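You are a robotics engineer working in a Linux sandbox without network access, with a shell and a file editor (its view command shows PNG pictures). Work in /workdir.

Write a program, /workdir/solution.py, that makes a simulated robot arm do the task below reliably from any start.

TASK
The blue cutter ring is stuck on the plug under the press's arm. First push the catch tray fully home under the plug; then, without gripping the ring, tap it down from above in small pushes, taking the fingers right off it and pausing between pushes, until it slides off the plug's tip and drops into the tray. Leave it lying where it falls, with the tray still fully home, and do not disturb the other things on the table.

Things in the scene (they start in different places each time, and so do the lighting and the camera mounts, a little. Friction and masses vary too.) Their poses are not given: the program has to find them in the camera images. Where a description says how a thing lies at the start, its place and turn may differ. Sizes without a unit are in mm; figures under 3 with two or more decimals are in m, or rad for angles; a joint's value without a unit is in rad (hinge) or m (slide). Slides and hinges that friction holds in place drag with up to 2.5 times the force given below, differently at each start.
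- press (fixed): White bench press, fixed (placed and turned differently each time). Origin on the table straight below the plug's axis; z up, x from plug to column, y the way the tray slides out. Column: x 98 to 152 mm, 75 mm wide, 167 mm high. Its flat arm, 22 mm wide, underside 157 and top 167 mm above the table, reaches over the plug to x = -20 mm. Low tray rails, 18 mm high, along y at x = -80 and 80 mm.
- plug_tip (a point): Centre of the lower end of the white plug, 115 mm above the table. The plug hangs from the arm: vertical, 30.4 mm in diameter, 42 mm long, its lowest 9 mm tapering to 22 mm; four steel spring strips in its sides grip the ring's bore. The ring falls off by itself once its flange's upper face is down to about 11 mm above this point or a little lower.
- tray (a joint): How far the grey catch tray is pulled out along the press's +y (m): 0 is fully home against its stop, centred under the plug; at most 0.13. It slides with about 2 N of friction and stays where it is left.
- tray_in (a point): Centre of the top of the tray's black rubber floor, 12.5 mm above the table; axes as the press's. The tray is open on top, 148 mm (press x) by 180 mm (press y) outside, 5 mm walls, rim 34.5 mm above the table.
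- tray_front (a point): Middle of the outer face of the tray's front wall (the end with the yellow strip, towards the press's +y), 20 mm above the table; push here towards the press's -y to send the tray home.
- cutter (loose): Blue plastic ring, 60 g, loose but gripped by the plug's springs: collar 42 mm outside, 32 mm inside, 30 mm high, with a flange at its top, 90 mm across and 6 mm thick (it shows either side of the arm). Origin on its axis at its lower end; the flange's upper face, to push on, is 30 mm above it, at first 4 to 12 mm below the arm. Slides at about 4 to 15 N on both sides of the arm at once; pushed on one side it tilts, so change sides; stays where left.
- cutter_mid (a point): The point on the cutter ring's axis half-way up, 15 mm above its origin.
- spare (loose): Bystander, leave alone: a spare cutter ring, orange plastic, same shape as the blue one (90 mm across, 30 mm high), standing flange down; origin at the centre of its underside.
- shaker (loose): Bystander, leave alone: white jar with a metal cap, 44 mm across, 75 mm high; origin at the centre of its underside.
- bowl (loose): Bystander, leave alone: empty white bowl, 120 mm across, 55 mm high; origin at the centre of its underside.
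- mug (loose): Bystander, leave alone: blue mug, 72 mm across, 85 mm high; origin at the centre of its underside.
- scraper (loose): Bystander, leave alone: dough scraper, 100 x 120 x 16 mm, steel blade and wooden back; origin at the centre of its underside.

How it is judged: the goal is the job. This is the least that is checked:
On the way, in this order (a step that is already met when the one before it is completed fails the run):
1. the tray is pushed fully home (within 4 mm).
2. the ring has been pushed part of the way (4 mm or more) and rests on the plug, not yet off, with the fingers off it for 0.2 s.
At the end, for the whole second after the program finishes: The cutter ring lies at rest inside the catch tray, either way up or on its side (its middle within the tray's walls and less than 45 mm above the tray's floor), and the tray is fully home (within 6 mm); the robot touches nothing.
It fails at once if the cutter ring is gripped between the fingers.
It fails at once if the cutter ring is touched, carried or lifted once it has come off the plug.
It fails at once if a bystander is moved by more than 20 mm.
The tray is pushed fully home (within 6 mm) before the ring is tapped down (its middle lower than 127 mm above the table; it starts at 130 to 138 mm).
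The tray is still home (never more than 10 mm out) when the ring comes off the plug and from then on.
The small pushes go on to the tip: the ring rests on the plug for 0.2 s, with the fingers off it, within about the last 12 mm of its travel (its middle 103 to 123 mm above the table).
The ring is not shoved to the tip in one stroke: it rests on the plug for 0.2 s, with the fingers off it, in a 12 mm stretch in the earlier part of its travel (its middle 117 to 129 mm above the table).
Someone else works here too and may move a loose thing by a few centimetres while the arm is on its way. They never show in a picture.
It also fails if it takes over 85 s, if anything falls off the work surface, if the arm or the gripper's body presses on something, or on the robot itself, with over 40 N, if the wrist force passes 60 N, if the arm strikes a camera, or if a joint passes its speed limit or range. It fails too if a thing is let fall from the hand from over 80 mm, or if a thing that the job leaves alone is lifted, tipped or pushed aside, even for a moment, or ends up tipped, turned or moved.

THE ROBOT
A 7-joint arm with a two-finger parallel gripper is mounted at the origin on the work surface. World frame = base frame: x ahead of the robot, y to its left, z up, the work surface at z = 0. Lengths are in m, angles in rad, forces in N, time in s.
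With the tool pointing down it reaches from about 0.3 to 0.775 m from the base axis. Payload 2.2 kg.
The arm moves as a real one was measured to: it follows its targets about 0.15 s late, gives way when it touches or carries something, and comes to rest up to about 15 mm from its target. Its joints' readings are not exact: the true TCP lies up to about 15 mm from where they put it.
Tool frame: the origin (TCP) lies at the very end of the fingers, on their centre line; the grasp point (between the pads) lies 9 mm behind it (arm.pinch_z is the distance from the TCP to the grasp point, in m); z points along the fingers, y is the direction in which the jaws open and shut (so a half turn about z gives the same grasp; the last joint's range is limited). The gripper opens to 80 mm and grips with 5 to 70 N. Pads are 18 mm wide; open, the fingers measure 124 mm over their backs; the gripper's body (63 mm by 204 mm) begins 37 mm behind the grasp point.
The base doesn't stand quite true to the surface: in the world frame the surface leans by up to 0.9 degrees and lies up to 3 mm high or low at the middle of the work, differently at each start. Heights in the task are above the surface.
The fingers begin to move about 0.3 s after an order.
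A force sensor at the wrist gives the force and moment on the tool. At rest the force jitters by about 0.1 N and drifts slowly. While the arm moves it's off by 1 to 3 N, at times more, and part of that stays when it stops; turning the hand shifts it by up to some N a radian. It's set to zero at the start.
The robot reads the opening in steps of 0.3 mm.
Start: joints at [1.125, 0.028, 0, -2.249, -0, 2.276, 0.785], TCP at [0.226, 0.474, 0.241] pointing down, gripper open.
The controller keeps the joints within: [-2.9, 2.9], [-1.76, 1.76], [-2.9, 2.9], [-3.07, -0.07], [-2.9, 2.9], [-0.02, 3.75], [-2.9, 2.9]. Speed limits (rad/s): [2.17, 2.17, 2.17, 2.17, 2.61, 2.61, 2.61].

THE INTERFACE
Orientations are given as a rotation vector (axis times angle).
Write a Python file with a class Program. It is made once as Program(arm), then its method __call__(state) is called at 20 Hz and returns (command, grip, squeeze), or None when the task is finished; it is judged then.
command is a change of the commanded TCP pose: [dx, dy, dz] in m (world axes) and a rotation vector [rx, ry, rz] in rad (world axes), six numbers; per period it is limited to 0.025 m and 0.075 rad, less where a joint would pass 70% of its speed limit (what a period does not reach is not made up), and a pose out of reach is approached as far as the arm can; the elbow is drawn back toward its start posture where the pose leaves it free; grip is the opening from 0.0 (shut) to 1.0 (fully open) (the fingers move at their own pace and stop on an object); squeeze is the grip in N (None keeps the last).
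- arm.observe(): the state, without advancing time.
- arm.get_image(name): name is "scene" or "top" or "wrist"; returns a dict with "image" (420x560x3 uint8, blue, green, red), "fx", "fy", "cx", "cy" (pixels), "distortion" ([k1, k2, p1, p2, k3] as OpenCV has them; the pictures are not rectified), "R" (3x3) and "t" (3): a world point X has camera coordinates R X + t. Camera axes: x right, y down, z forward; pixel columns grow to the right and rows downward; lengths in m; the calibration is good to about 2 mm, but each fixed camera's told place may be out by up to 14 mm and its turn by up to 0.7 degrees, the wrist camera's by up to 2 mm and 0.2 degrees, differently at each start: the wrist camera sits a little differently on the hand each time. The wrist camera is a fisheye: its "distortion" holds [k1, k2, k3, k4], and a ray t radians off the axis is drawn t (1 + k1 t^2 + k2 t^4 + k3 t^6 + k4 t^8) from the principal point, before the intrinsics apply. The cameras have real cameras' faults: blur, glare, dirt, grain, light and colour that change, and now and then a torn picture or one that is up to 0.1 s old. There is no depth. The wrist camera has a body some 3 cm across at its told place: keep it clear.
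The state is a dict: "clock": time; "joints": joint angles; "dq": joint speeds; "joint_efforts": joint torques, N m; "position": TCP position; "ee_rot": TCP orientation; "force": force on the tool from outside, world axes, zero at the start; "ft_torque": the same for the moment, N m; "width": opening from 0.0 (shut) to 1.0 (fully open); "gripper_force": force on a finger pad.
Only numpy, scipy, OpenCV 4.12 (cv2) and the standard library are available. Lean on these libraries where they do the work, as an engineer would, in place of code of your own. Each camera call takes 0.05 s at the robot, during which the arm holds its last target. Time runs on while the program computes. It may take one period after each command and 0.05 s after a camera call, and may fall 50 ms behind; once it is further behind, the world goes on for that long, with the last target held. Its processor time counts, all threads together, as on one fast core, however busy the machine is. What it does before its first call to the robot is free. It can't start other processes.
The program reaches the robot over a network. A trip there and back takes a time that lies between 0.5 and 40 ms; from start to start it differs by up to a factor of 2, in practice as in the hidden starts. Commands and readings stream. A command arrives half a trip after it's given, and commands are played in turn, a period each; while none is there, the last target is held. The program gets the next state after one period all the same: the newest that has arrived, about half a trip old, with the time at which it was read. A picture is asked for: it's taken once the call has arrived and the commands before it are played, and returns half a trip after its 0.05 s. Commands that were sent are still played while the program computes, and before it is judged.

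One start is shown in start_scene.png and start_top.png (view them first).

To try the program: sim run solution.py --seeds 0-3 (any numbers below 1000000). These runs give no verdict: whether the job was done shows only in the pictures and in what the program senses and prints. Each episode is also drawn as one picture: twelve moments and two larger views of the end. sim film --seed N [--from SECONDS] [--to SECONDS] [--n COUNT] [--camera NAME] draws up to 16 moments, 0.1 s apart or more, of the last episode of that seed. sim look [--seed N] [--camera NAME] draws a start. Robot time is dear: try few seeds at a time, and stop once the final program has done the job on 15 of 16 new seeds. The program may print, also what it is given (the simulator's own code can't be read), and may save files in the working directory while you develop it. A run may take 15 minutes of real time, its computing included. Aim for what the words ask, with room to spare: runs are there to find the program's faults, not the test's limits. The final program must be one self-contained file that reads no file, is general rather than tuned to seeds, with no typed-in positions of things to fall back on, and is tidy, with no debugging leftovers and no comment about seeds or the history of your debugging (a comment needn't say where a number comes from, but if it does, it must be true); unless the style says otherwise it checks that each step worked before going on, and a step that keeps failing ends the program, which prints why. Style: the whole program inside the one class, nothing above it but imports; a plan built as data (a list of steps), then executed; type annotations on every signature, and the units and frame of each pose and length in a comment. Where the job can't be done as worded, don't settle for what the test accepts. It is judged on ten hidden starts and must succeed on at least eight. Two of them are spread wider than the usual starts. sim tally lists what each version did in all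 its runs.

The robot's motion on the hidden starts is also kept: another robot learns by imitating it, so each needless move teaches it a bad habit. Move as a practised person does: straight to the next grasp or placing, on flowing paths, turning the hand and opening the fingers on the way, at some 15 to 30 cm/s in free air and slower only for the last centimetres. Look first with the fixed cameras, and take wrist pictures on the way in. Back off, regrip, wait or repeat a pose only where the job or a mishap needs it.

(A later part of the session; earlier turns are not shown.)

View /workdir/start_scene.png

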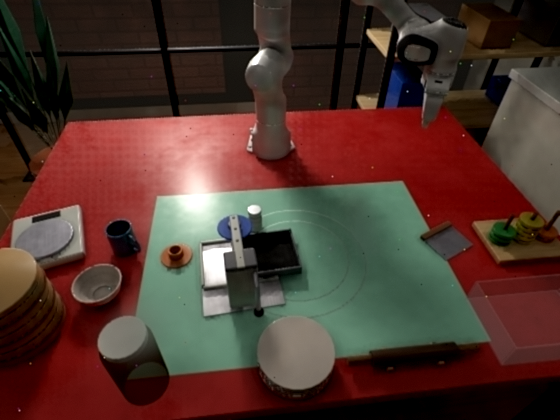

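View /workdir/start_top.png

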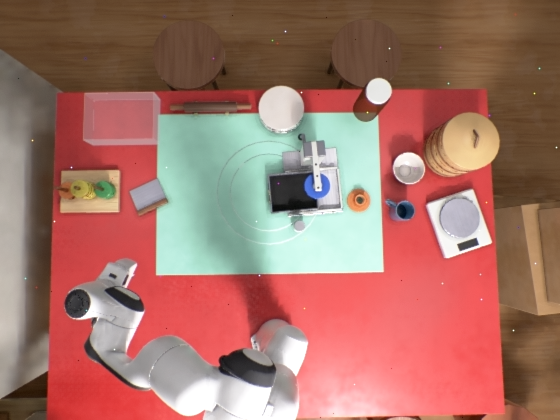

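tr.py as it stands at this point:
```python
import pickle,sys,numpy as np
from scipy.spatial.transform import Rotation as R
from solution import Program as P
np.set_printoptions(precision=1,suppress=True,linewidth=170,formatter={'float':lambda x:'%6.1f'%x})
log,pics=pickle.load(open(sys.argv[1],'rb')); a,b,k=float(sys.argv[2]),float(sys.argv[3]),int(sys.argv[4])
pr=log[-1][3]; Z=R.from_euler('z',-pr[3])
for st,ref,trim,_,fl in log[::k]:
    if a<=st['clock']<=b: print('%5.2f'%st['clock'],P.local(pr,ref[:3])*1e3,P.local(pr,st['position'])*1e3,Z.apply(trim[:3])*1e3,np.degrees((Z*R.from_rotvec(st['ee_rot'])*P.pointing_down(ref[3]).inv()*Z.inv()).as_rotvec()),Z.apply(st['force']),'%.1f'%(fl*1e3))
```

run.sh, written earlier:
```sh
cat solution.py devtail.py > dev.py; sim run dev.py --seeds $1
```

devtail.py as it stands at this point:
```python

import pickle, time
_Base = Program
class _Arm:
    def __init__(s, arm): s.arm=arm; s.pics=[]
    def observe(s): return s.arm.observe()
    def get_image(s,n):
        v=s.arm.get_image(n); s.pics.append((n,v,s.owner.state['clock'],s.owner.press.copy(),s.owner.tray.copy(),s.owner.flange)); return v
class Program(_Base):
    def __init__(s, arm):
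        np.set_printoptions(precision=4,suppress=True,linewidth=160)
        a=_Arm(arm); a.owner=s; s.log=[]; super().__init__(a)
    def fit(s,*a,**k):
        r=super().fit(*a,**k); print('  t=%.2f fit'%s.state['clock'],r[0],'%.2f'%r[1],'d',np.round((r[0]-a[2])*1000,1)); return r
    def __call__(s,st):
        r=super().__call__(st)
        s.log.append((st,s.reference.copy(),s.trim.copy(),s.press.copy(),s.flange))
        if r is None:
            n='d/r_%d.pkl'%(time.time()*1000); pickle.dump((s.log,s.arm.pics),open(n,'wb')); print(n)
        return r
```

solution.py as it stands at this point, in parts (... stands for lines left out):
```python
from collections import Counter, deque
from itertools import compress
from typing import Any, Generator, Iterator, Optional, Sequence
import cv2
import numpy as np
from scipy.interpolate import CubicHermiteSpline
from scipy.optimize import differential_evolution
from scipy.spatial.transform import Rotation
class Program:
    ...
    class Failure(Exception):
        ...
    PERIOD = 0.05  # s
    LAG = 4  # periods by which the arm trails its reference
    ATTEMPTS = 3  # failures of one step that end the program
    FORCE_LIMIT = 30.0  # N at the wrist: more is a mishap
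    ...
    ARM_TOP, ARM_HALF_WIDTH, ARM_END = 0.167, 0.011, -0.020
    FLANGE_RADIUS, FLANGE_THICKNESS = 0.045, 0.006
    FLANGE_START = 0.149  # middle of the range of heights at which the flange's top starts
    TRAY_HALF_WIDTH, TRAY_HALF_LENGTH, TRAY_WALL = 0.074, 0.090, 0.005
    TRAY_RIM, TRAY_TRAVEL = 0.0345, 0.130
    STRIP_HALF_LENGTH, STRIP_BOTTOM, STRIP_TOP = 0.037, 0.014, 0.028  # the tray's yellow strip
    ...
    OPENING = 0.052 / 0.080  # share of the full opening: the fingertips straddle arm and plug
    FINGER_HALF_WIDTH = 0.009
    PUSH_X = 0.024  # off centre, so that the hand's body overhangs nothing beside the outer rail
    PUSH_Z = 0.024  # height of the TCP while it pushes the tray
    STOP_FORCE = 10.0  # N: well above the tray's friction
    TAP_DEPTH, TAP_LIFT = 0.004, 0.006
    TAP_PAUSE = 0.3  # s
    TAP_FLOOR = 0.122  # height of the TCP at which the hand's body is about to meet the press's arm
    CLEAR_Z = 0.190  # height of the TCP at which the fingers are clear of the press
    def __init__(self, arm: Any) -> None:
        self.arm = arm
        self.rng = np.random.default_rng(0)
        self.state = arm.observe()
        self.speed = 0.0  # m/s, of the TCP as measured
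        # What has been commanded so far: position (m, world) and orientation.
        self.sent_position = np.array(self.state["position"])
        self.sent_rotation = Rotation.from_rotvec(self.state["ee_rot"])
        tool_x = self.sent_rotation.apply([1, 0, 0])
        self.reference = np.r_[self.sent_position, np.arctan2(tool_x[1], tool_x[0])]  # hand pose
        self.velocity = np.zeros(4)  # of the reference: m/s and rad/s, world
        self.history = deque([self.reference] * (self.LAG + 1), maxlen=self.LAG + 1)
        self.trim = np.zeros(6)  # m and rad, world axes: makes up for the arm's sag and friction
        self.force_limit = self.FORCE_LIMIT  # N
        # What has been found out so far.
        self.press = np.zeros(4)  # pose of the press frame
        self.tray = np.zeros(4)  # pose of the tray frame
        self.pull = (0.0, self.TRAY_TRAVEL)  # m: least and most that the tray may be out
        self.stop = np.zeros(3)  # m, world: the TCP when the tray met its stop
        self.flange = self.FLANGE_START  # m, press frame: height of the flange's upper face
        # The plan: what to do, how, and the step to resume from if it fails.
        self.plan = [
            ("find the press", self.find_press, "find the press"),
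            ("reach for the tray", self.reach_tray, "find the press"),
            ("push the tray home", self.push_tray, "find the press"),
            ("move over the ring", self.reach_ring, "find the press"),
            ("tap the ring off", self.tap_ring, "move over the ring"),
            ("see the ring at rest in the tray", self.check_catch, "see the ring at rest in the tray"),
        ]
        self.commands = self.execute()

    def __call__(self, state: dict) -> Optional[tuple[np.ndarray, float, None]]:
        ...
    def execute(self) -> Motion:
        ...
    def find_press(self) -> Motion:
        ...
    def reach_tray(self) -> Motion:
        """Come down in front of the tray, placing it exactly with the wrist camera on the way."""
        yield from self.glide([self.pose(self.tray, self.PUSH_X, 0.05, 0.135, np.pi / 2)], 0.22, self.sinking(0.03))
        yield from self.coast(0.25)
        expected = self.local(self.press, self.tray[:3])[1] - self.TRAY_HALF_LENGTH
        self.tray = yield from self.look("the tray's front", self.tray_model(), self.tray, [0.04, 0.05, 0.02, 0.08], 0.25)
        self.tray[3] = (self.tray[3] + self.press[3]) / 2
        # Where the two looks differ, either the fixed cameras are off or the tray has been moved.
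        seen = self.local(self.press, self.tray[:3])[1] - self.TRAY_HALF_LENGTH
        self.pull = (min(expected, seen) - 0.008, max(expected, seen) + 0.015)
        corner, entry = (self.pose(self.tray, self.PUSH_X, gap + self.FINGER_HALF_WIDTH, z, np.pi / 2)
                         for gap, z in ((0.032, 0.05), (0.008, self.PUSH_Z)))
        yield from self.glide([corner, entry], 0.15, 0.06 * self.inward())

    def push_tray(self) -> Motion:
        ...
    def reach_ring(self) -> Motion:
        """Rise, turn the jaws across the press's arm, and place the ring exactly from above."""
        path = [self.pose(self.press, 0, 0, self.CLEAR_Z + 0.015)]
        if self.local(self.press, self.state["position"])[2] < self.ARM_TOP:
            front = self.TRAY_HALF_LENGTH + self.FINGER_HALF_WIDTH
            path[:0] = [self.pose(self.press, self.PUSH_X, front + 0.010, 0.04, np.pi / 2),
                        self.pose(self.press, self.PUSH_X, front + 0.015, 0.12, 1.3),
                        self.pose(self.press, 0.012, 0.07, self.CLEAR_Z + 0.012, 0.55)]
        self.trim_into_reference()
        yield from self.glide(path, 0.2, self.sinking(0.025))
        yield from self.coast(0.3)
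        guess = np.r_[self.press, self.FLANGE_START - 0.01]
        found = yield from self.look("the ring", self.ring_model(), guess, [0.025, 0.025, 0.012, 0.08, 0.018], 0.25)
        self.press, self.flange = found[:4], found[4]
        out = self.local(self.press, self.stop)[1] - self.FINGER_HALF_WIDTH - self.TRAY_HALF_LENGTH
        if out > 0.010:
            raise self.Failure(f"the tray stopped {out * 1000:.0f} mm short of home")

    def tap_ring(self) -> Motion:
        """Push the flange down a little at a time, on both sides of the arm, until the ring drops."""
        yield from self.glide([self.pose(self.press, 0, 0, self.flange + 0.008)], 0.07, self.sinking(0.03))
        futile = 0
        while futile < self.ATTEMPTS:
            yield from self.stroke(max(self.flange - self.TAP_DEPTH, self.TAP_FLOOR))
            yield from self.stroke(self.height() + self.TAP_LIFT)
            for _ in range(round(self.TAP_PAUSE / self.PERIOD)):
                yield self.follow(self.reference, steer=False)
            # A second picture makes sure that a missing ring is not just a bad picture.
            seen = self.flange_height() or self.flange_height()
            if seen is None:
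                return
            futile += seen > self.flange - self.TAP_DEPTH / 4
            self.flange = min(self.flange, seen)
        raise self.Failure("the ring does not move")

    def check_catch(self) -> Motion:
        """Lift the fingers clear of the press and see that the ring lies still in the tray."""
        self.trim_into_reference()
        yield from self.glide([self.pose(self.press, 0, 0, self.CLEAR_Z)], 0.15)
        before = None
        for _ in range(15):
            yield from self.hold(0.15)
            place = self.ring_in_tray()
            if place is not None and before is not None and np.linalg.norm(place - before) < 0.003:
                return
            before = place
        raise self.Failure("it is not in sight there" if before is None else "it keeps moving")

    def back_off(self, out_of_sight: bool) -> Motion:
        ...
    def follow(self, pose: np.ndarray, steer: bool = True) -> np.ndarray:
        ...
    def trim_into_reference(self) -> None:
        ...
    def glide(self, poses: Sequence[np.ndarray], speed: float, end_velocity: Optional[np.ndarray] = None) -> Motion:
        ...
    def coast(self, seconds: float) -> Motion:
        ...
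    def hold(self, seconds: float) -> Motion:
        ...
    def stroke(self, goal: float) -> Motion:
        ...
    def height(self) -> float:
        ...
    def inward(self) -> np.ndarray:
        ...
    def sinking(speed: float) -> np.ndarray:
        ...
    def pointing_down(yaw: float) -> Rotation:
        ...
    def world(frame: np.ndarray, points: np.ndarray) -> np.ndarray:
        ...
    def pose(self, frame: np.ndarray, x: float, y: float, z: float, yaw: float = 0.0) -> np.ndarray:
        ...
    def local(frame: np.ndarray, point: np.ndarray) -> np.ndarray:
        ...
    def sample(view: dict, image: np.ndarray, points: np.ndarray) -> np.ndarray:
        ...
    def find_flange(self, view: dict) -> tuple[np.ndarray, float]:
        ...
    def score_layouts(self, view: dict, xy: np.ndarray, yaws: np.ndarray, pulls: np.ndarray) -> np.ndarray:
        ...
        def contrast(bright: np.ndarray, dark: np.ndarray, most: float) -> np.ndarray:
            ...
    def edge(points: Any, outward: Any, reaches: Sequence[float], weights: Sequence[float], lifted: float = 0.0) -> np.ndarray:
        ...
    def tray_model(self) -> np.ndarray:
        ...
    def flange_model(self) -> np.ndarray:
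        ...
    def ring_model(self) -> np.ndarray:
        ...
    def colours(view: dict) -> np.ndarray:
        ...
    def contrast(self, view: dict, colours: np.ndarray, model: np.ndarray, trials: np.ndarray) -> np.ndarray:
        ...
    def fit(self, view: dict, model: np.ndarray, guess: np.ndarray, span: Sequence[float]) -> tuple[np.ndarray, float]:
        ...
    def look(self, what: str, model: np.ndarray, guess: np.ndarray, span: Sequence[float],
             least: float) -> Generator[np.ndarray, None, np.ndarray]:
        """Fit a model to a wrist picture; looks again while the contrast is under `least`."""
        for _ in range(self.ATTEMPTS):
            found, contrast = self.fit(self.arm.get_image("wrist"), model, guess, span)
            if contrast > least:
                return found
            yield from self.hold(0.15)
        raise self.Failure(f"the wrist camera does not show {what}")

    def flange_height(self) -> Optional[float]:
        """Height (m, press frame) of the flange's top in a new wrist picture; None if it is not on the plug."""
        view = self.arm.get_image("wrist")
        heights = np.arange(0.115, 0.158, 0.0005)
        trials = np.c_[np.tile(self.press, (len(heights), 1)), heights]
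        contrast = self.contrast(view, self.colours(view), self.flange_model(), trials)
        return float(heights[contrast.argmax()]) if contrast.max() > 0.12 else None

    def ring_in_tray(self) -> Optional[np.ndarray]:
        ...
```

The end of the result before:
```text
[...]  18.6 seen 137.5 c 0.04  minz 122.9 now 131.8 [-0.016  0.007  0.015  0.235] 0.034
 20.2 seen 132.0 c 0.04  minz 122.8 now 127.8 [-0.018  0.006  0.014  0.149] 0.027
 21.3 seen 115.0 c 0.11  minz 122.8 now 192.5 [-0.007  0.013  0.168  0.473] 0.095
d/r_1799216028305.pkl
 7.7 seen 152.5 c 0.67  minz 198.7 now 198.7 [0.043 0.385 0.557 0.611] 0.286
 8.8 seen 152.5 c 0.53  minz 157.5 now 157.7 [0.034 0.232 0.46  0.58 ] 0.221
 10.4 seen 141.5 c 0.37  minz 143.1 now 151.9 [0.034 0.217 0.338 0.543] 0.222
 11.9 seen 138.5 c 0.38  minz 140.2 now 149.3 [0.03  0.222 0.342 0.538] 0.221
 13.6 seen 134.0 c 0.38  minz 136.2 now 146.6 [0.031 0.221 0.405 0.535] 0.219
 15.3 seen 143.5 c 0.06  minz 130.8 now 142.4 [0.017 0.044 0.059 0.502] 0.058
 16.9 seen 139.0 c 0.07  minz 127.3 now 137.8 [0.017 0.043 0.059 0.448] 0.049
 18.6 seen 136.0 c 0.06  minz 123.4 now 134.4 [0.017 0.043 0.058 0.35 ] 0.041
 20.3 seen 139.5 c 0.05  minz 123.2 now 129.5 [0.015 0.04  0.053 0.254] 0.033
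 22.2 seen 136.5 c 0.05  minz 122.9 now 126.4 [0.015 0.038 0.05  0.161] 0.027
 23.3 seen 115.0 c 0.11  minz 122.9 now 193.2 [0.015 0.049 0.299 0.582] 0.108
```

```bash
cd /workdir; cat > edit.py <<'E'
s=open('solution.py').read()
a=s.index('    def tap_ring'); b=s.index('        before = None')
s=s[:a]+'''    def tap_ring(self) -> Motion:
        """Push the flange down a little at a time, on both sides of the arm, until the ring drops."""
        yield from self.glide([self.pose(self.press, 0, 0, self.flange + 0.008)], 0.07, self.sinking(0.03))
        depth, futile = self.flange, 0  # m, press frame: how low the fingertips have been
        while True:
            yield from self.stroke(max(depth - self.TAP_DEPTH, self.TAP_FLOOR))
            depth = self.height()
            yield from self.stroke(depth + self.TAP_LIFT)
            for _ in range(round(self.TAP_PAUSE / self.PERIOD)):
                yield self.follow(self.reference, steer=False)
            # A second picture makes sure that a missing ring is not just a bad picture.
            seen = self.flange_height() or self.flange_height()
            if seen is None:
                break
            futile = futile + 1 if seen > self.flange - self.TAP_DEPTH / 4 else 0
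            if futile == self.ATTEMPTS:
                raise self.Failure("the ring does not move")
            self.flange = seen
        yield from self.glide([self.pose(self.press, 0, 0, self.CLEAR_Z)], 0.15)
        yield from self.hold(0.25)
        if self.flange_height() is not None:
            raise self.Failure("the ring is still on the plug")

    def check_catch(self) -> Motion:
        """See that the ring lies still in the tray."""
'''+s[b:]
s=s.replace('''            yield from self.hold(0.15)
            place = self.ring_in_tray()
''','''            place = self.ring_in_tray()
''').replace('''            before = place
''','''            before = place
            yield from self.hold(0.15)
''')
s=s.replace('''self.tray = yield from self.look(''','''self.tray, _ = yield from self.look(''')
s=s.replace('found = yield from self.look("the ring"','found, self.ring_contrast = yield from self.look("the ring"')
s=s.replace('Generator[np.ndarray, None, np.ndarray]','Generator[np.ndarray, None, tuple[np.ndarray, float]]').replace('                return found\n','                return found, contrast\n')
s=s.replace('contrast.max() > 0.12','contrast.max() > 0.32 * self.ring_contrast')
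s=s.replace('''        # The plan:''','''        self.ring_contrast = 0.0  # how clearly the wrist camera showed the ring on the plug
        # The plan:''')
open('solution.py','w').write(s)
s=open('devtail.py').read()
s=s.replace("    def __call__(s,st):","""    def stroke(s,g):
        t=s.state['clock']; n=len(s.log); yield from super().stroke(g)
        s.note=getattr(s,'note','')+' | goal %.1f z %.1f xy %s F %.1f dt %.2f'%(g*1e3,s.height()*1e3,np.round(s.local(s.press,s.state['position'])[:2]*1e3,1),max([0]+[l[0]['force'][2] for l in s.log[n:]]),s.state['clock']-t)
    def flange_height(s):
        r=super().flange_height(); print('  ',getattr(s,'note',''),'seen',r and round(r*1e3,1),'now %.1f'%(s.height()*1e3)); s.note=''; return r
    def reach_ring(s):
        print('   pull',s.pull,'stop',s.local(s.tray,s.stop)*1e3); yield from super().reach_ring(); print('   stop in press',s.local(s.press,s.stop)*1e3)
    def __call__(s,st):""")
open('devtail.py','w').write(s)
E
python3 edit.py; sh run.sh 2-5
```

```text
seed 2: ran (22.47 s, 0.29 s of it while the program computed)
  peaks (forces smoothed over 0.04 s; joint_speed as a share of its limit): {'wrist_N': 14.54, 'joint_speed': 0.37}
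  printed:
      t=3.10 fit [ 0.572   0.0886  0.0046 -0.2729] 0.40 d [ -8.7  -8.6   4.6 -28.6]
       pull (np.float64(0.05154517871850962), np.float64(0.085)) stop [ 25.2276 -62.6878  23.1306]
      t=8.13 fit [ 0.5293 -0.0708  0.0022 -0.2643  0.1463] 0.45 d [-1.4 -3.1 -2.4 -5.6  7.3]
       stop in press [ 25.2138 102.4924  25.522 ]
        | goal 142.3 z 142.9 xy [-0.6 -0.8] F 2.7 dt 0.95 | goal 148.9 z 148.4 xy [2.2 0.7] F 2.5 dt 0.80 seen 140.5 now 149.1
        | goal 138.9 z 139.6 xy [-0.4  0.8] F 2.6 dt 1.28 | goal 145.6 z 144.7 xy [2.5 1.7] F 2.5 dt 0.80 seen 136.0 now 145.8
        | goal 135.6 z 136.5 xy [0.  0.9] F 2.5 dt 1.23 | goal 142.5 z 141.7 xy [2.7 0.4] F 2.5 dt 0.80 seen 133.5 now 142.8
        | goal 132.5 z 133.4 xy [0. 0.] F 2.7 dt 1.22 | goal 139.4 z 138.7 xy [2.8 0.4] F 2.3 dt 0.80 seen 130.5 now 139.6
        | goal 129.4 z 129.9 xy [-0.2 -0.2] F 1.7 dt 0.78 | goal 135.9 z 135.5 xy [2.8 0.4] F 0.1 dt 0.70 seen None now 136.1
        seen None now 136.1
        seen None now 195.7
    Done: the ring lies in the tray.
    d/r_1799216435347.pkl
seed 3: ran (22.32 s, 0.47 s of it while the program computed)
  peaks (forces smoothed over 0.04 s; joint_speed as a share of its limit): {'wrist_N': 13.88, 'joint_speed': 0.4}
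  printed:
      t=2.69 fit [ 0.4312  0.1237 -0.0018  0.0224] 0.51 d [  0.1   9.1  -1.8 -47.4]
       pull (np.float64(0.087), np.float64(0.11909647096434957)) stop [ 25.9691 -93.6462  23.5279]
      t=7.93 fit [ 0.437  -0.071  -0.0007  0.0298  0.1483] 0.53 d [ -3.1  -2.2   1.1 -16.3   9.3]
       stop in press [ 27.5596 101.5347  22.465 ]
        | goal 144.3 z 145.2 xy [-0.6 -0.9] F 1.3 dt 0.65 | goal 151.2 z 150.4 xy [ 2.1 -1. ] F 1.3 dt 0.75 seen 143.5 now 151.9
        | goal 141.2 z 142.1 xy [-0.6 -0.5] F 1.2 dt 0.88 | goal 148.1 z 147.5 xy [ 2.4 -0.8] F 1.0 dt 0.75 seen 139.5 now 148.7
        | goal 138.1 z 138.9 xy [-0.5 -0.2] F 1.1 dt 0.80 | goal 144.9 z 144.3 xy [ 2.6 -0.6] F 1.1 dt 0.75 seen 136.0 now 145.5
        | goal 134.9 z 135.7 xy [-0.3 -0. ] F 1.2 dt 0.80 | goal 141.7 z 141.2 xy [ 3.  -0.6] F 0.8 dt 0.75 seen 133.5 now 142.3
        | goal 131.7 z 132.4 xy [-0.3  0.1] F 0.7 dt 0.79 | goal 138.4 z 138.1 xy [ 3.2 -0.5] F 0.4 dt 0.75 seen 130.0 now 139.1
        | goal 128.4 z 128.6 xy [-0.4  0.2] F 0.2 dt 0.79 | goal 134.6 z 134.0 xy [ 3.3 -0.5] F 0.0 dt 0.70 seen None now 135.1
        seen None now 135.1
        seen None now 194.9
    Done: the ring lies in the tray.
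    d/r_1799216440944.pkl
seed 4: ran (24.67 s, 0.21 s of it while the program computed)
  peaks (forces smoothed over 0.04 s; joint_speed as a share of its limit): {'wrist_N': 13.0, 'joint_speed': 0.36}
  printed:
      t=3.15 fit [ 0.6479  0.1401  0.0049 -0.268 ] 0.48 d [ 18.7  -3.1   4.9 -23.7]
       pull (np.float64(0.097), np.float64(0.12149507227120461)) stop [  24.6207 -100.1374   24.8744]
      t=8.33 fit [ 0.597  -0.0535  0.0047 -0.266   0.1514] 0.51 d [-0.4 -1.  -0.3 -9.8 12.4]
       stop in press [ 23.7953 100.3086  25.131 ]
        | goal 147.4 z 148.3 xy [-1.8 -0. ] F 2.2 dt 0.85 | goal 154.3 z 153.7 xy [1.7 2.8] F 1.9 dt 0.75 seen 144.0 now 154.4
        | goal 144.3 z 145.3 xy [-0.8  1.7] F 1.9 dt 1.23 | goal 151.3 z 150.7 xy [2.7 0.2] F 1.9 dt 0.85 seen 140.5 now 151.3
        | goal 141.3 z 142.1 xy [0.2 0. ] F 2.3 dt 1.23 | goal 148.1 z 147.5 xy [2.4 0.2] F 2.3 dt 0.80 seen 137.5 now 148.3
        | goal 138.1 z 138.8 xy [-0.  -0.1] F 2.1 dt 1.23 | goal 144.8 z 144.3 xy [2.4 0.5] F 2.1 dt 0.80 seen 134.0 now 145.0
        | goal 134.8 z 135.7 xy [-0.  -0.1] F 1.7 dt 1.18 | goal 141.7 z 141.2 xy [2.4 0.6] F 1.8 dt 0.80 seen 131.0 now 141.9
        | goal 131.7 z 132.5 xy [-0.1  0.1] F 1.2 dt 0.83 | goal 138.5 z 138.2 xy [2.5 0.6] F 0.2 dt 0.70 seen None now 138.7
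        seen None now 138.7
        seen None now 195.0
    Done: the ring lies in the tray.
    d/r_1799216447669.pkl
seed 5: ran (22.16 s, 0.25 s of it while the program computed)
  peaks (forces smoothed over 0.04 s; joint_speed as a share of its limit): {'wrist_N': 14.33, 'joint_speed': 0.36}
  printed:
      t=3.01 fit [ 0.6036  0.1513  0.0055 -0.1575] 0.54 d [-1.6  6.5  5.5 17.1]
       pull (np.float64(0.04699999999999999), np.float64(0.07608405949412582)) stop [ 25.4357 -51.9713  23.4419]
      t=7.79 fit [ 0.5838 -0.002   0.002  -0.1574  0.1481] 0.61 d [ 5.2 -4.4 -3.5  8.6  9.1]
       stop in press [ 20.5086 102.2714  26.9533]
        | goal 144.1 z 145.0 xy [-3.2 -0.3] F 1.8 dt 0.95 | goal 151.0 z 150.1 xy [3.9 1.7] F 1.7 dt 1.20 seen 140.5 now 151.0
        | goal 141.0 z 141.9 xy [1.5 1. ] F 1.4 dt 1.17 | goal 147.9 z 147.3 xy [3.3 0.5] F 1.6 dt 0.80 seen 138.0 now 148.3
        | goal 137.9 z 138.9 xy [0.3 0.1] F 1.5 dt 1.13 | goal 144.9 z 144.0 xy [2.3 0.3] F 1.4 dt 0.75 seen 134.5 now 145.3
        | goal 134.9 z 135.9 xy [-0.2 -0.1] F 1.3 dt 1.13 | goal 141.9 z 140.9 xy [2.3 0.4] F 1.5 dt 0.75 seen 132.5 now 142.2
        | goal 131.9 z 132.8 xy [-0.2 -0.1] F 1.0 dt 0.78 | goal 138.8 z 138.3 xy [2.4 0.5] F 0.1 dt 0.70 seen None now 139.2
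        seen None now 139.2
        seen None now 196.6
    Done: the ring lies in the tray.
    d/r_1799216436822.pkl
seed 2 drawn, picture: /workdir/pics/film_22_2.png
seed 3 drawn, picture: /workdir/pics/film_22_3.png
seed 4 drawn, picture: /workdir/pics/film_22_4.png
seed 5 drawn, picture: /workdir/pics/film_22_5.png
4 run
```

```bash
cd /workdir; python3 tr.py d/r_1799216447669.pkl 0 12.5 3; sim film --seed 4 --from 3 --to 9 --n 12 --camera scene; cat > home.py <<'E'
import pickle,sys,numpy as np,cv2
from solution import Program as P
p=P.__new__(P); o=[]
for f in sys.argv[1:]:
    log,pics=pickle.load(open(f,'rb')); pr=log[-1][3]; v=pics[-1][1]
    x,y=np.mgrid[.1:-.1:-.001,.12:-.12:-.001]
    im=v['image']; im=np.clip(im*(130/im.mean()),0,255).astype(np.uint8)
    r=p.sample(v,im,p.world(pr,np.stack([x,y,0*x+.0345],-1))); r=cv2.resize(r,None,fx=2,fy=2,interpolation=cv2.INTER_CUBIC)
    r[::6,[60,420]]=(0,0,255); o.append(r)
while len(o)%4: o.append(0*r)
cv2.imwrite('pics/m.png',np.vstack([np.hstack(o[i:i+4]) for i in range(0,len(o),4)]))
E
python3 home.py $(ls d/r_* | tail -4)
```

View /workdir/pics/m.png

```text
 0.00 [-495.7  411.0  234.9] [-496.2  411.2  235.0] [   0.0    0.0    0.0] [  -0.2    0.0   -0.0] [   0.0    0.0    0.0] 149.0
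 0.50 [-487.5  408.4  233.6] [-496.2  411.2  235.0] [   0.0    0.0    0.0] [  -0.2    0.0   -0.2] [  -0.0    0.0    0.1] 149.0
 0.65 [-470.6  402.9  230.8] [-494.9  410.9  235.0] [  -0.0   -0.0   -0.0] [  -0.2    0.0   -0.7] [  -0.8    0.3    0.2] 149.0
 0.80 [-446.2  394.9  226.8] [-482.6  407.0  233.4] [  -0.0   -0.0   -0.1] [  -0.4    0.0   -1.6] [  -0.3    0.5    0.9] 149.0
 0.95 [-415.6  384.9  221.7] [-459.1  398.4  230.2] [  -0.0   -0.0   -0.2] [  -0.8    0.1   -2.1] [  -0.1    0.3   -1.0] 149.0
 1.10 [-379.8  373.3  215.6] [-430.0  388.3  226.0] [  -0.0    0.1   -0.3] [  -0.9    0.1   -2.4] [  -0.0    0.8    0.8] 149.0
 1.25 [-340.2  360.4  208.8] [-396.1  376.5  220.4] [  -0.0    0.1   -0.4] [  -0.8    0.1   -2.6] [  -0.2    0.5   -0.2] 149.0
 1.40 [-298.0  346.6  201.3] [-357.9  362.2  213.5] [   0.0    0.3   -0.5] [  -0.7   -0.1   -2.6] [   0.5    0.4   -1.1] 149.0
 1.55 [-254.3  332.4  193.4] [-317.6  345.2  205.7] [   0.1    0.5   -0.5] [  -0.6   -0.5   -2.6] [  -0.2   -0.6   -0.8] 149.0
 1.70 [-210.5  318.1  185.2] [-275.9  329.9  199.4] [   0.2    0.9   -0.6] [  -0.4   -0.6   -2.6] [  -0.4   -0.2   -0.2] 149.0
 1.85 [-167.6  304.1  176.9] [-233.1  315.4  192.3] [   0.3    1.3   -0.7] [  -0.3   -0.5   -2.6] [   0.5    1.1   -0.1] 149.0
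 2.00 [-127.0  290.9  168.6] [-190.5  301.6  184.0] [   0.4    1.7   -0.9] [  -0.2   -0.5   -2.5] [   0.1   -0.3    1.0] 149.0
 2.15 [ -89.8  278.8  160.5] [-148.9  289.0  175.3] [   0.5    2.1   -1.0] [  -0.0   -0.7   -2.3] [  -0.7    0.9    0.2] 149.0
 2.30 [ -57.3  268.2  152.8] [-109.0  277.2  166.5] [   0.6    2.6   -1.2] [   0.2   -1.2   -2.2] [   0.2    0.5   -0.3] 149.0
 2.45 [ -30.7  259.5  145.6] [ -72.6  266.8  157.7] [   0.8    3.1   -1.3] [   0.4   -1.9   -1.9] [   0.6   -0.2    0.4] 149.0
 2.60 [ -11.2  253.2  139.1] [ -43.3  258.6  149.2] [   0.9    3.6   -1.3] [   0.3   -1.9   -1.6] [  -0.1   -0.5   -0.2] 149.0
 2.75 [  -0.0  249.5  133.5] [ -20.2  252.6  141.8] [   1.1    4.2   -1.3] [   0.1   -1.7   -1.2] [   0.2   -0.2    0.3] 149.0
 2.90 [   2.2  248.8  128.8] [  -4.4  249.3  135.0] [   1.4    4.6   -1.1] [   0.1   -1.3   -0.8] [   0.5    0.3    0.5] 149.0
 3.05 [   2.2  248.8  124.3] [   2.9  249.6  128.8] [   1.5    4.6   -1.1] [   0.1   -0.8   -0.5] [   0.5   -0.3   -0.6] 149.0
 3.28 [   3.6  249.0  116.5] [   3.0  252.8  121.8] [   1.2    3.9   -1.1] [   0.3   -0.1   -0.2] [   0.3    0.4   -0.0] 149.0
 3.43 [   9.2  249.2   97.8] [   2.9  252.5  119.2] [   1.2    3.1   -1.1] [   0.4    0.2    0.1] [   0.7    0.1    0.6] 149.0
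 3.58 [  16.1  247.8   74.5] [   2.7  250.5  109.6] [   1.4    2.8   -1.1] [   0.2    0.8    0.2] [   0.1    0.8    1.4] 149.0
 3.73 [  21.2  243.1   53.8] [   5.1  246.9   88.0] [   2.1    3.1   -0.9] [  -0.3    1.8    0.2] [   0.6    0.3    0.9] 149.0
 3.88 [  22.4  233.2   37.8] [  11.9  243.6   62.7] [   3.2    3.5   -0.9] [  -0.5    2.0   -0.0] [  -0.6    0.1   -1.1] 149.0
 4.03 [  22.1  220.8   25.4] [  18.0  237.8   42.3] [   4.0    3.5   -0.9] [  -0.4    1.8   -0.2] [   0.4    0.2   -1.3] 149.0
 4.18 [  22.1  209.9   24.3] [  22.5  227.9   28.0] [   4.3    3.4   -0.7] [  -0.3    1.7   -0.3] [   0.3   -0.8   -0.4] 149.0
 4.33 [  22.2  194.9   24.3] [  26.9  217.5   20.5] [   3.6    3.4   -0.2] [  -0.2    1.4   -0.3] [  -0.3    0.0   -0.6] 149.0
 4.48 [  22.4  178.4   24.3] [  29.1  210.5   19.2] [   2.4    3.4    0.7] [   0.2    1.1   -0.5] [  -1.2    5.0   -0.1] 149.0
 4.63 [  22.6  161.9   24.3] [  29.4  199.4   19.4] [   1.2    3.4    1.5] [   0.4    0.8   -0.5] [  -0.6    5.6    0.9] 149.0
 4.78 [  22.7  145.4   24.3] [  29.5  181.0   19.5] [  -0.0    3.4    2.3] [   0.4    0.6   -0.5] [  -0.3    4.1    0.6] 149.0
 4.93 [  22.9  128.9   24.3] [  29.6  163.1   19.7] [  -1.2    3.3    3.1] [   0.4    0.3   -0.4] [   0.5    4.6   -1.5] 149.0
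 5.08 [  23.0  113.3   24.3] [  29.8  146.6   20.0] [  -2.4    3.3    3.8] [   0.3    0.0   -0.4] [   2.0    6.0   -2.3] 149.0
 5.23 [  23.1  103.9   24.3] [  29.9  130.1   20.2] [  -3.9    3.3    4.7] [   0.3   -0.2   -0.3] [   3.5    4.6   -3.8] 149.0
 5.38 [  23.2   97.9   24.3] [  29.1  116.4   21.0] [  -5.6    3.3    5.6] [   0.3   -0.3   -0.2] [   2.5    3.7   -2.6] 149.0
 5.53 [  23.3   91.9   24.3] [  26.7  109.9   22.9] [  -6.8    3.3    6.2] [   0.3   -0.2   -0.1] [   2.9    4.1   -2.6] 149.0
 5.68 [  23.3   85.9   24.3] [  24.6  105.4   24.4] [  -7.4    3.3    6.3] [   0.2   -0.1    0.0] [   3.2    4.6   -1.8] 149.0
 5.83 [  23.4   79.9   24.3] [  23.9  100.5   25.0] [  -7.6    3.3    6.1] [   0.2   -0.2    0.0] [   3.7    6.0   -2.4] 149.0
 5.98 [  18.0   89.9   32.0] [  23.8  100.2   25.2] [  -0.5   -2.3    0.5] [   0.6   -0.4   -0.3] [   4.0   11.4   -2.9] 149.0
 6.13 [  23.2  110.9   40.9] [  23.8  100.4   25.4] [  -0.9   -2.8    1.6] [   0.8   -0.4   -0.1] [   4.4    9.1   -4.8] 149.0
 6.28 [  24.7  118.1   60.8] [  24.7  103.3   28.9] [  -1.5   -3.3    2.4] [   0.6   -0.8    3.9] [  -0.9   -1.3   -1.0] 149.0
 6.43 [  24.3  118.4   88.6] [  28.0  114.5   44.8] [  -1.8   -3.1    2.4] [   0.9   -1.4    9.0] [  -0.6   -0.0   -1.8] 149.0
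 6.58 [  23.2  115.9  115.4] [  29.7  121.8   70.9] [  -2.2   -3.2    2.4] [   0.9   -1.3   12.0] [  -0.5    1.2   -0.9] 149.0
 6.73 [  22.1  112.6  136.5] [  31.1  119.0  101.7] [  -3.0   -3.4    2.3] [   0.6   -1.2   13.6] [  -0.8    1.5   -0.0] 149.0
 6.88 [  20.2  106.9  156.0] [  30.9  114.5  128.0] [  -4.0   -3.4    2.2] [   0.2   -0.9   15.6] [   0.3    1.1    0.6] 149.0
 7.03 [  17.9   98.9  173.4] [  28.4  109.8  146.6] [  -5.1   -3.4    2.1] [  -0.2   -0.7   17.4] [   0.3    0.4   -0.1] 149.0
 7.18 [  15.2   88.7  188.0] [  25.9  102.4  163.7] [  -6.1   -3.1    2.1] [  -0.6   -0.5   18.4] [   0.3    0.1   -0.1] 149.0
 7.33 [  12.5   76.5  199.1] [  22.8   92.2  180.3] [  -7.1   -2.7    2.2] [  -0.9   -0.4   18.5] [   0.7    1.0    0.5] 149.0
 7.48 [   9.6   60.7  205.9] [  18.8   80.1  193.7] [  -8.0   -2.4    2.5] [  -1.0   -0.3   18.4] [  -0.3    0.2    0.8] 149.0
 7.63 [   5.9   37.9  208.9] [  14.8   66.1  202.7] [  -8.7   -2.2    2.7] [  -1.1   -0.2   20.2] [  -0.5    1.6    0.6] 149.0
 7.78 [   2.4   15.6  208.8] [  10.4   46.4  207.1] [  -9.1   -2.1    2.8] [  -1.3    0.1   20.2] [   0.5    0.4    0.7] 149.0
 7.93 [   0.3    2.1  206.4] [   4.9   21.5  208.3] [  -9.4   -2.1    3.0] [  -1.5    0.5   15.6] [  -0.3    1.2   -0.2] 149.0
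 8.08 [   0.1    1.1  202.8] [  -1.0    1.3  207.7] [  -9.3   -1.9    2.7] [  -1.3    1.0    7.9] [  -0.1   -1.2   -0.5] 149.0
 8.23 [   0.1    1.1  199.0] [  -5.6   -5.4  205.5] [  -8.0   -0.2    2.6] [  -1.0    1.5    4.1] [   0.1   -0.2    0.4] 149.0
 8.47 [   0.1    1.0  194.0] [  -7.4   -0.7  201.0] [  -5.9    1.0    2.6] [  -0.5    1.2    2.1] [  -0.6    0.9   -0.1] 151.4
 8.62 [   0.1    0.7  184.5] [  -7.1   -0.3  199.6] [  -4.0    1.4    2.5] [  -0.3    0.9    1.6] [   0.1    0.2    0.2] 151.4
 8.77 [   0.0    0.4  173.4] [  -6.8   -0.5  194.8] [  -2.4    1.7    2.5] [  -0.1    0.5    1.1] [   0.2    0.7    0.4] 151.4
 8.92 [   0.0    0.1  163.6] [  -5.9   -0.6  183.5] [  -0.9    2.0    2.5] [  -0.0    0.4    0.8] [  -0.2    0.8   -0.1] 151.4
 9.07 [   0.0    0.0  156.4] [  -4.2   -0.5  171.1] [  -0.1    2.2    2.5] [  -0.0    0.3    0.5] [  -0.1    0.6    0.1] 151.4
 9.22 [   0.0    0.0  149.0] [  -2.7   -0.4  162.1] [  -0.1    2.2    2.5] [  -0.0    0.1    0.2] [   0.2    0.4    0.2] 151.4
 9.37 [   0.0    0.0  146.5] [  -2.0   -0.2  155.6] [  -0.1    2.2    2.5] [   0.0    0.1    0.1] [  -0.1    0.1    1.4] 151.4
 9.52 [   0.0    0.0  144.4] [  -1.7   -0.2  152.0] [  -0.1    2.2    2.5] [   0.1    0.1    0.0] [  -0.6   -0.1    1.9] 151.4
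 9.67 [   0.0    0.0  143.0] [  -1.8   -0.2  150.7] [   0.3    2.2    2.5] [   0.3    0.2   -0.0] [  -0.6   -0.2    2.2] 151.4
 9.82 [   0.0    0.0  142.1] [  -1.8   -0.1  149.3] [   0.8    2.3    2.5] [   0.4    0.2   -0.1] [  -0.7   -0.6    1.9] 151.4
 9.97 [   0.0    0.0  146.5] [  -1.8    0.0  147.8] [   1.0    2.3    2.5] [   0.5    0.2   -0.2] [  -1.1   -1.1    1.8] 151.4
10.12 [   0.0    0.0  148.5] [  -1.4    0.4  147.3] [   1.0    2.3    2.5] [   0.7    0.1   -0.3] [  -0.1    0.1   -0.2] 151.4
10.27 [   0.0    0.0  152.5] [  -1.1    2.0  147.5] [   1.0    2.3    2.5] [   0.8   -0.0   -0.3] [  -0.2    0.4    0.1] 151.4
10.42 [   0.0    0.0  154.6] [  -0.1    2.5  148.6] [   1.0    2.3    2.5] [   1.0   -0.1   -0.4] [  -0.4    0.5   -0.4] 151.4
10.57 [   0.0    0.0  155.7] [   1.2    2.6  151.9] [   1.0    2.3    2.5] [   1.1   -0.4   -0.4] [   0.1    0.3   -0.1] 151.4
10.72 [   0.0    0.0  155.9] [   1.8    2.9  154.2] [   1.0    2.3    2.5] [   1.2   -0.6   -0.4] [  -0.0    0.2   -0.1] 151.4
10.87 [   0.0    0.0  155.9] [   1.8    2.9  154.5] [   1.0    2.3    2.5] [   1.2   -0.7   -0.4] [  -0.3    0.4   -0.1] 151.4
11.09 [   0.0    0.0  150.1] [   1.8    2.9  154.3] [   1.0    2.3    2.5] [   1.2   -0.6   -0.4] [  -0.1    0.4   -0.1] 144.0
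11.24 [   0.0    0.0  146.8] [   1.7    2.9  154.2] [   1.0    2.3    2.5] [   1.2   -0.6   -0.4] [  -0.2    0.4    0.1] 144.0
11.39 [   0.0    0.0  142.5] [   0.5    2.8  152.1] [   1.0    2.3    2.5] [   1.2   -0.4   -0.4] [  -0.5    0.5   -0.2] 144.0
11.54 [   0.0    0.0  141.4] [  -0.6    2.5  148.3] [   1.0    2.0    2.5] [   1.1   -0.0   -0.4] [  -0.4    0.7   -0.3] 144.0
11.69 [   0.0    0.0  140.7] [  -0.8    2.2  145.9] [   1.3    1.3    2.5] [   1.1    0.1   -0.4] [  -0.3    0.5    1.4] 144.0
11.84 [   0.0    0.0  140.0] [  -0.8    2.2  145.9] [   1.5    0.7    2.5] [   0.9    0.1   -0.4] [  -0.1    0.8    1.2] 144.0
11.99 [   0.0    0.0  139.3] [  -0.8    2.1  145.7] [   1.8    0.0    2.5] [   0.6    0.0   -0.3] [  -0.2    1.1    1.8] 144.0
12.14 [   0.0    0.0  138.7] [  -0.8    1.8  145.4] [   2.0   -0.5    2.5] [   0.4    0.0   -0.2] [  -0.3    1.3    1.9] 144.0
12.29 [   0.0    0.0  144.1] [  -0.8    1.5  144.9] [   2.0   -0.5    2.5] [   0.2   -0.0   -0.1] [  -0.6    1.8    1.6] 144.0
12.44 [   0.0    0.0  146.1] [  -0.6    0.8  144.8] [   2.0   -0.5    2.5] [   0.1   -0.0   -0.0] [  -0.2    0.9    0.3] 144.0
picture: /workdir/pics/part_0_4.png
```

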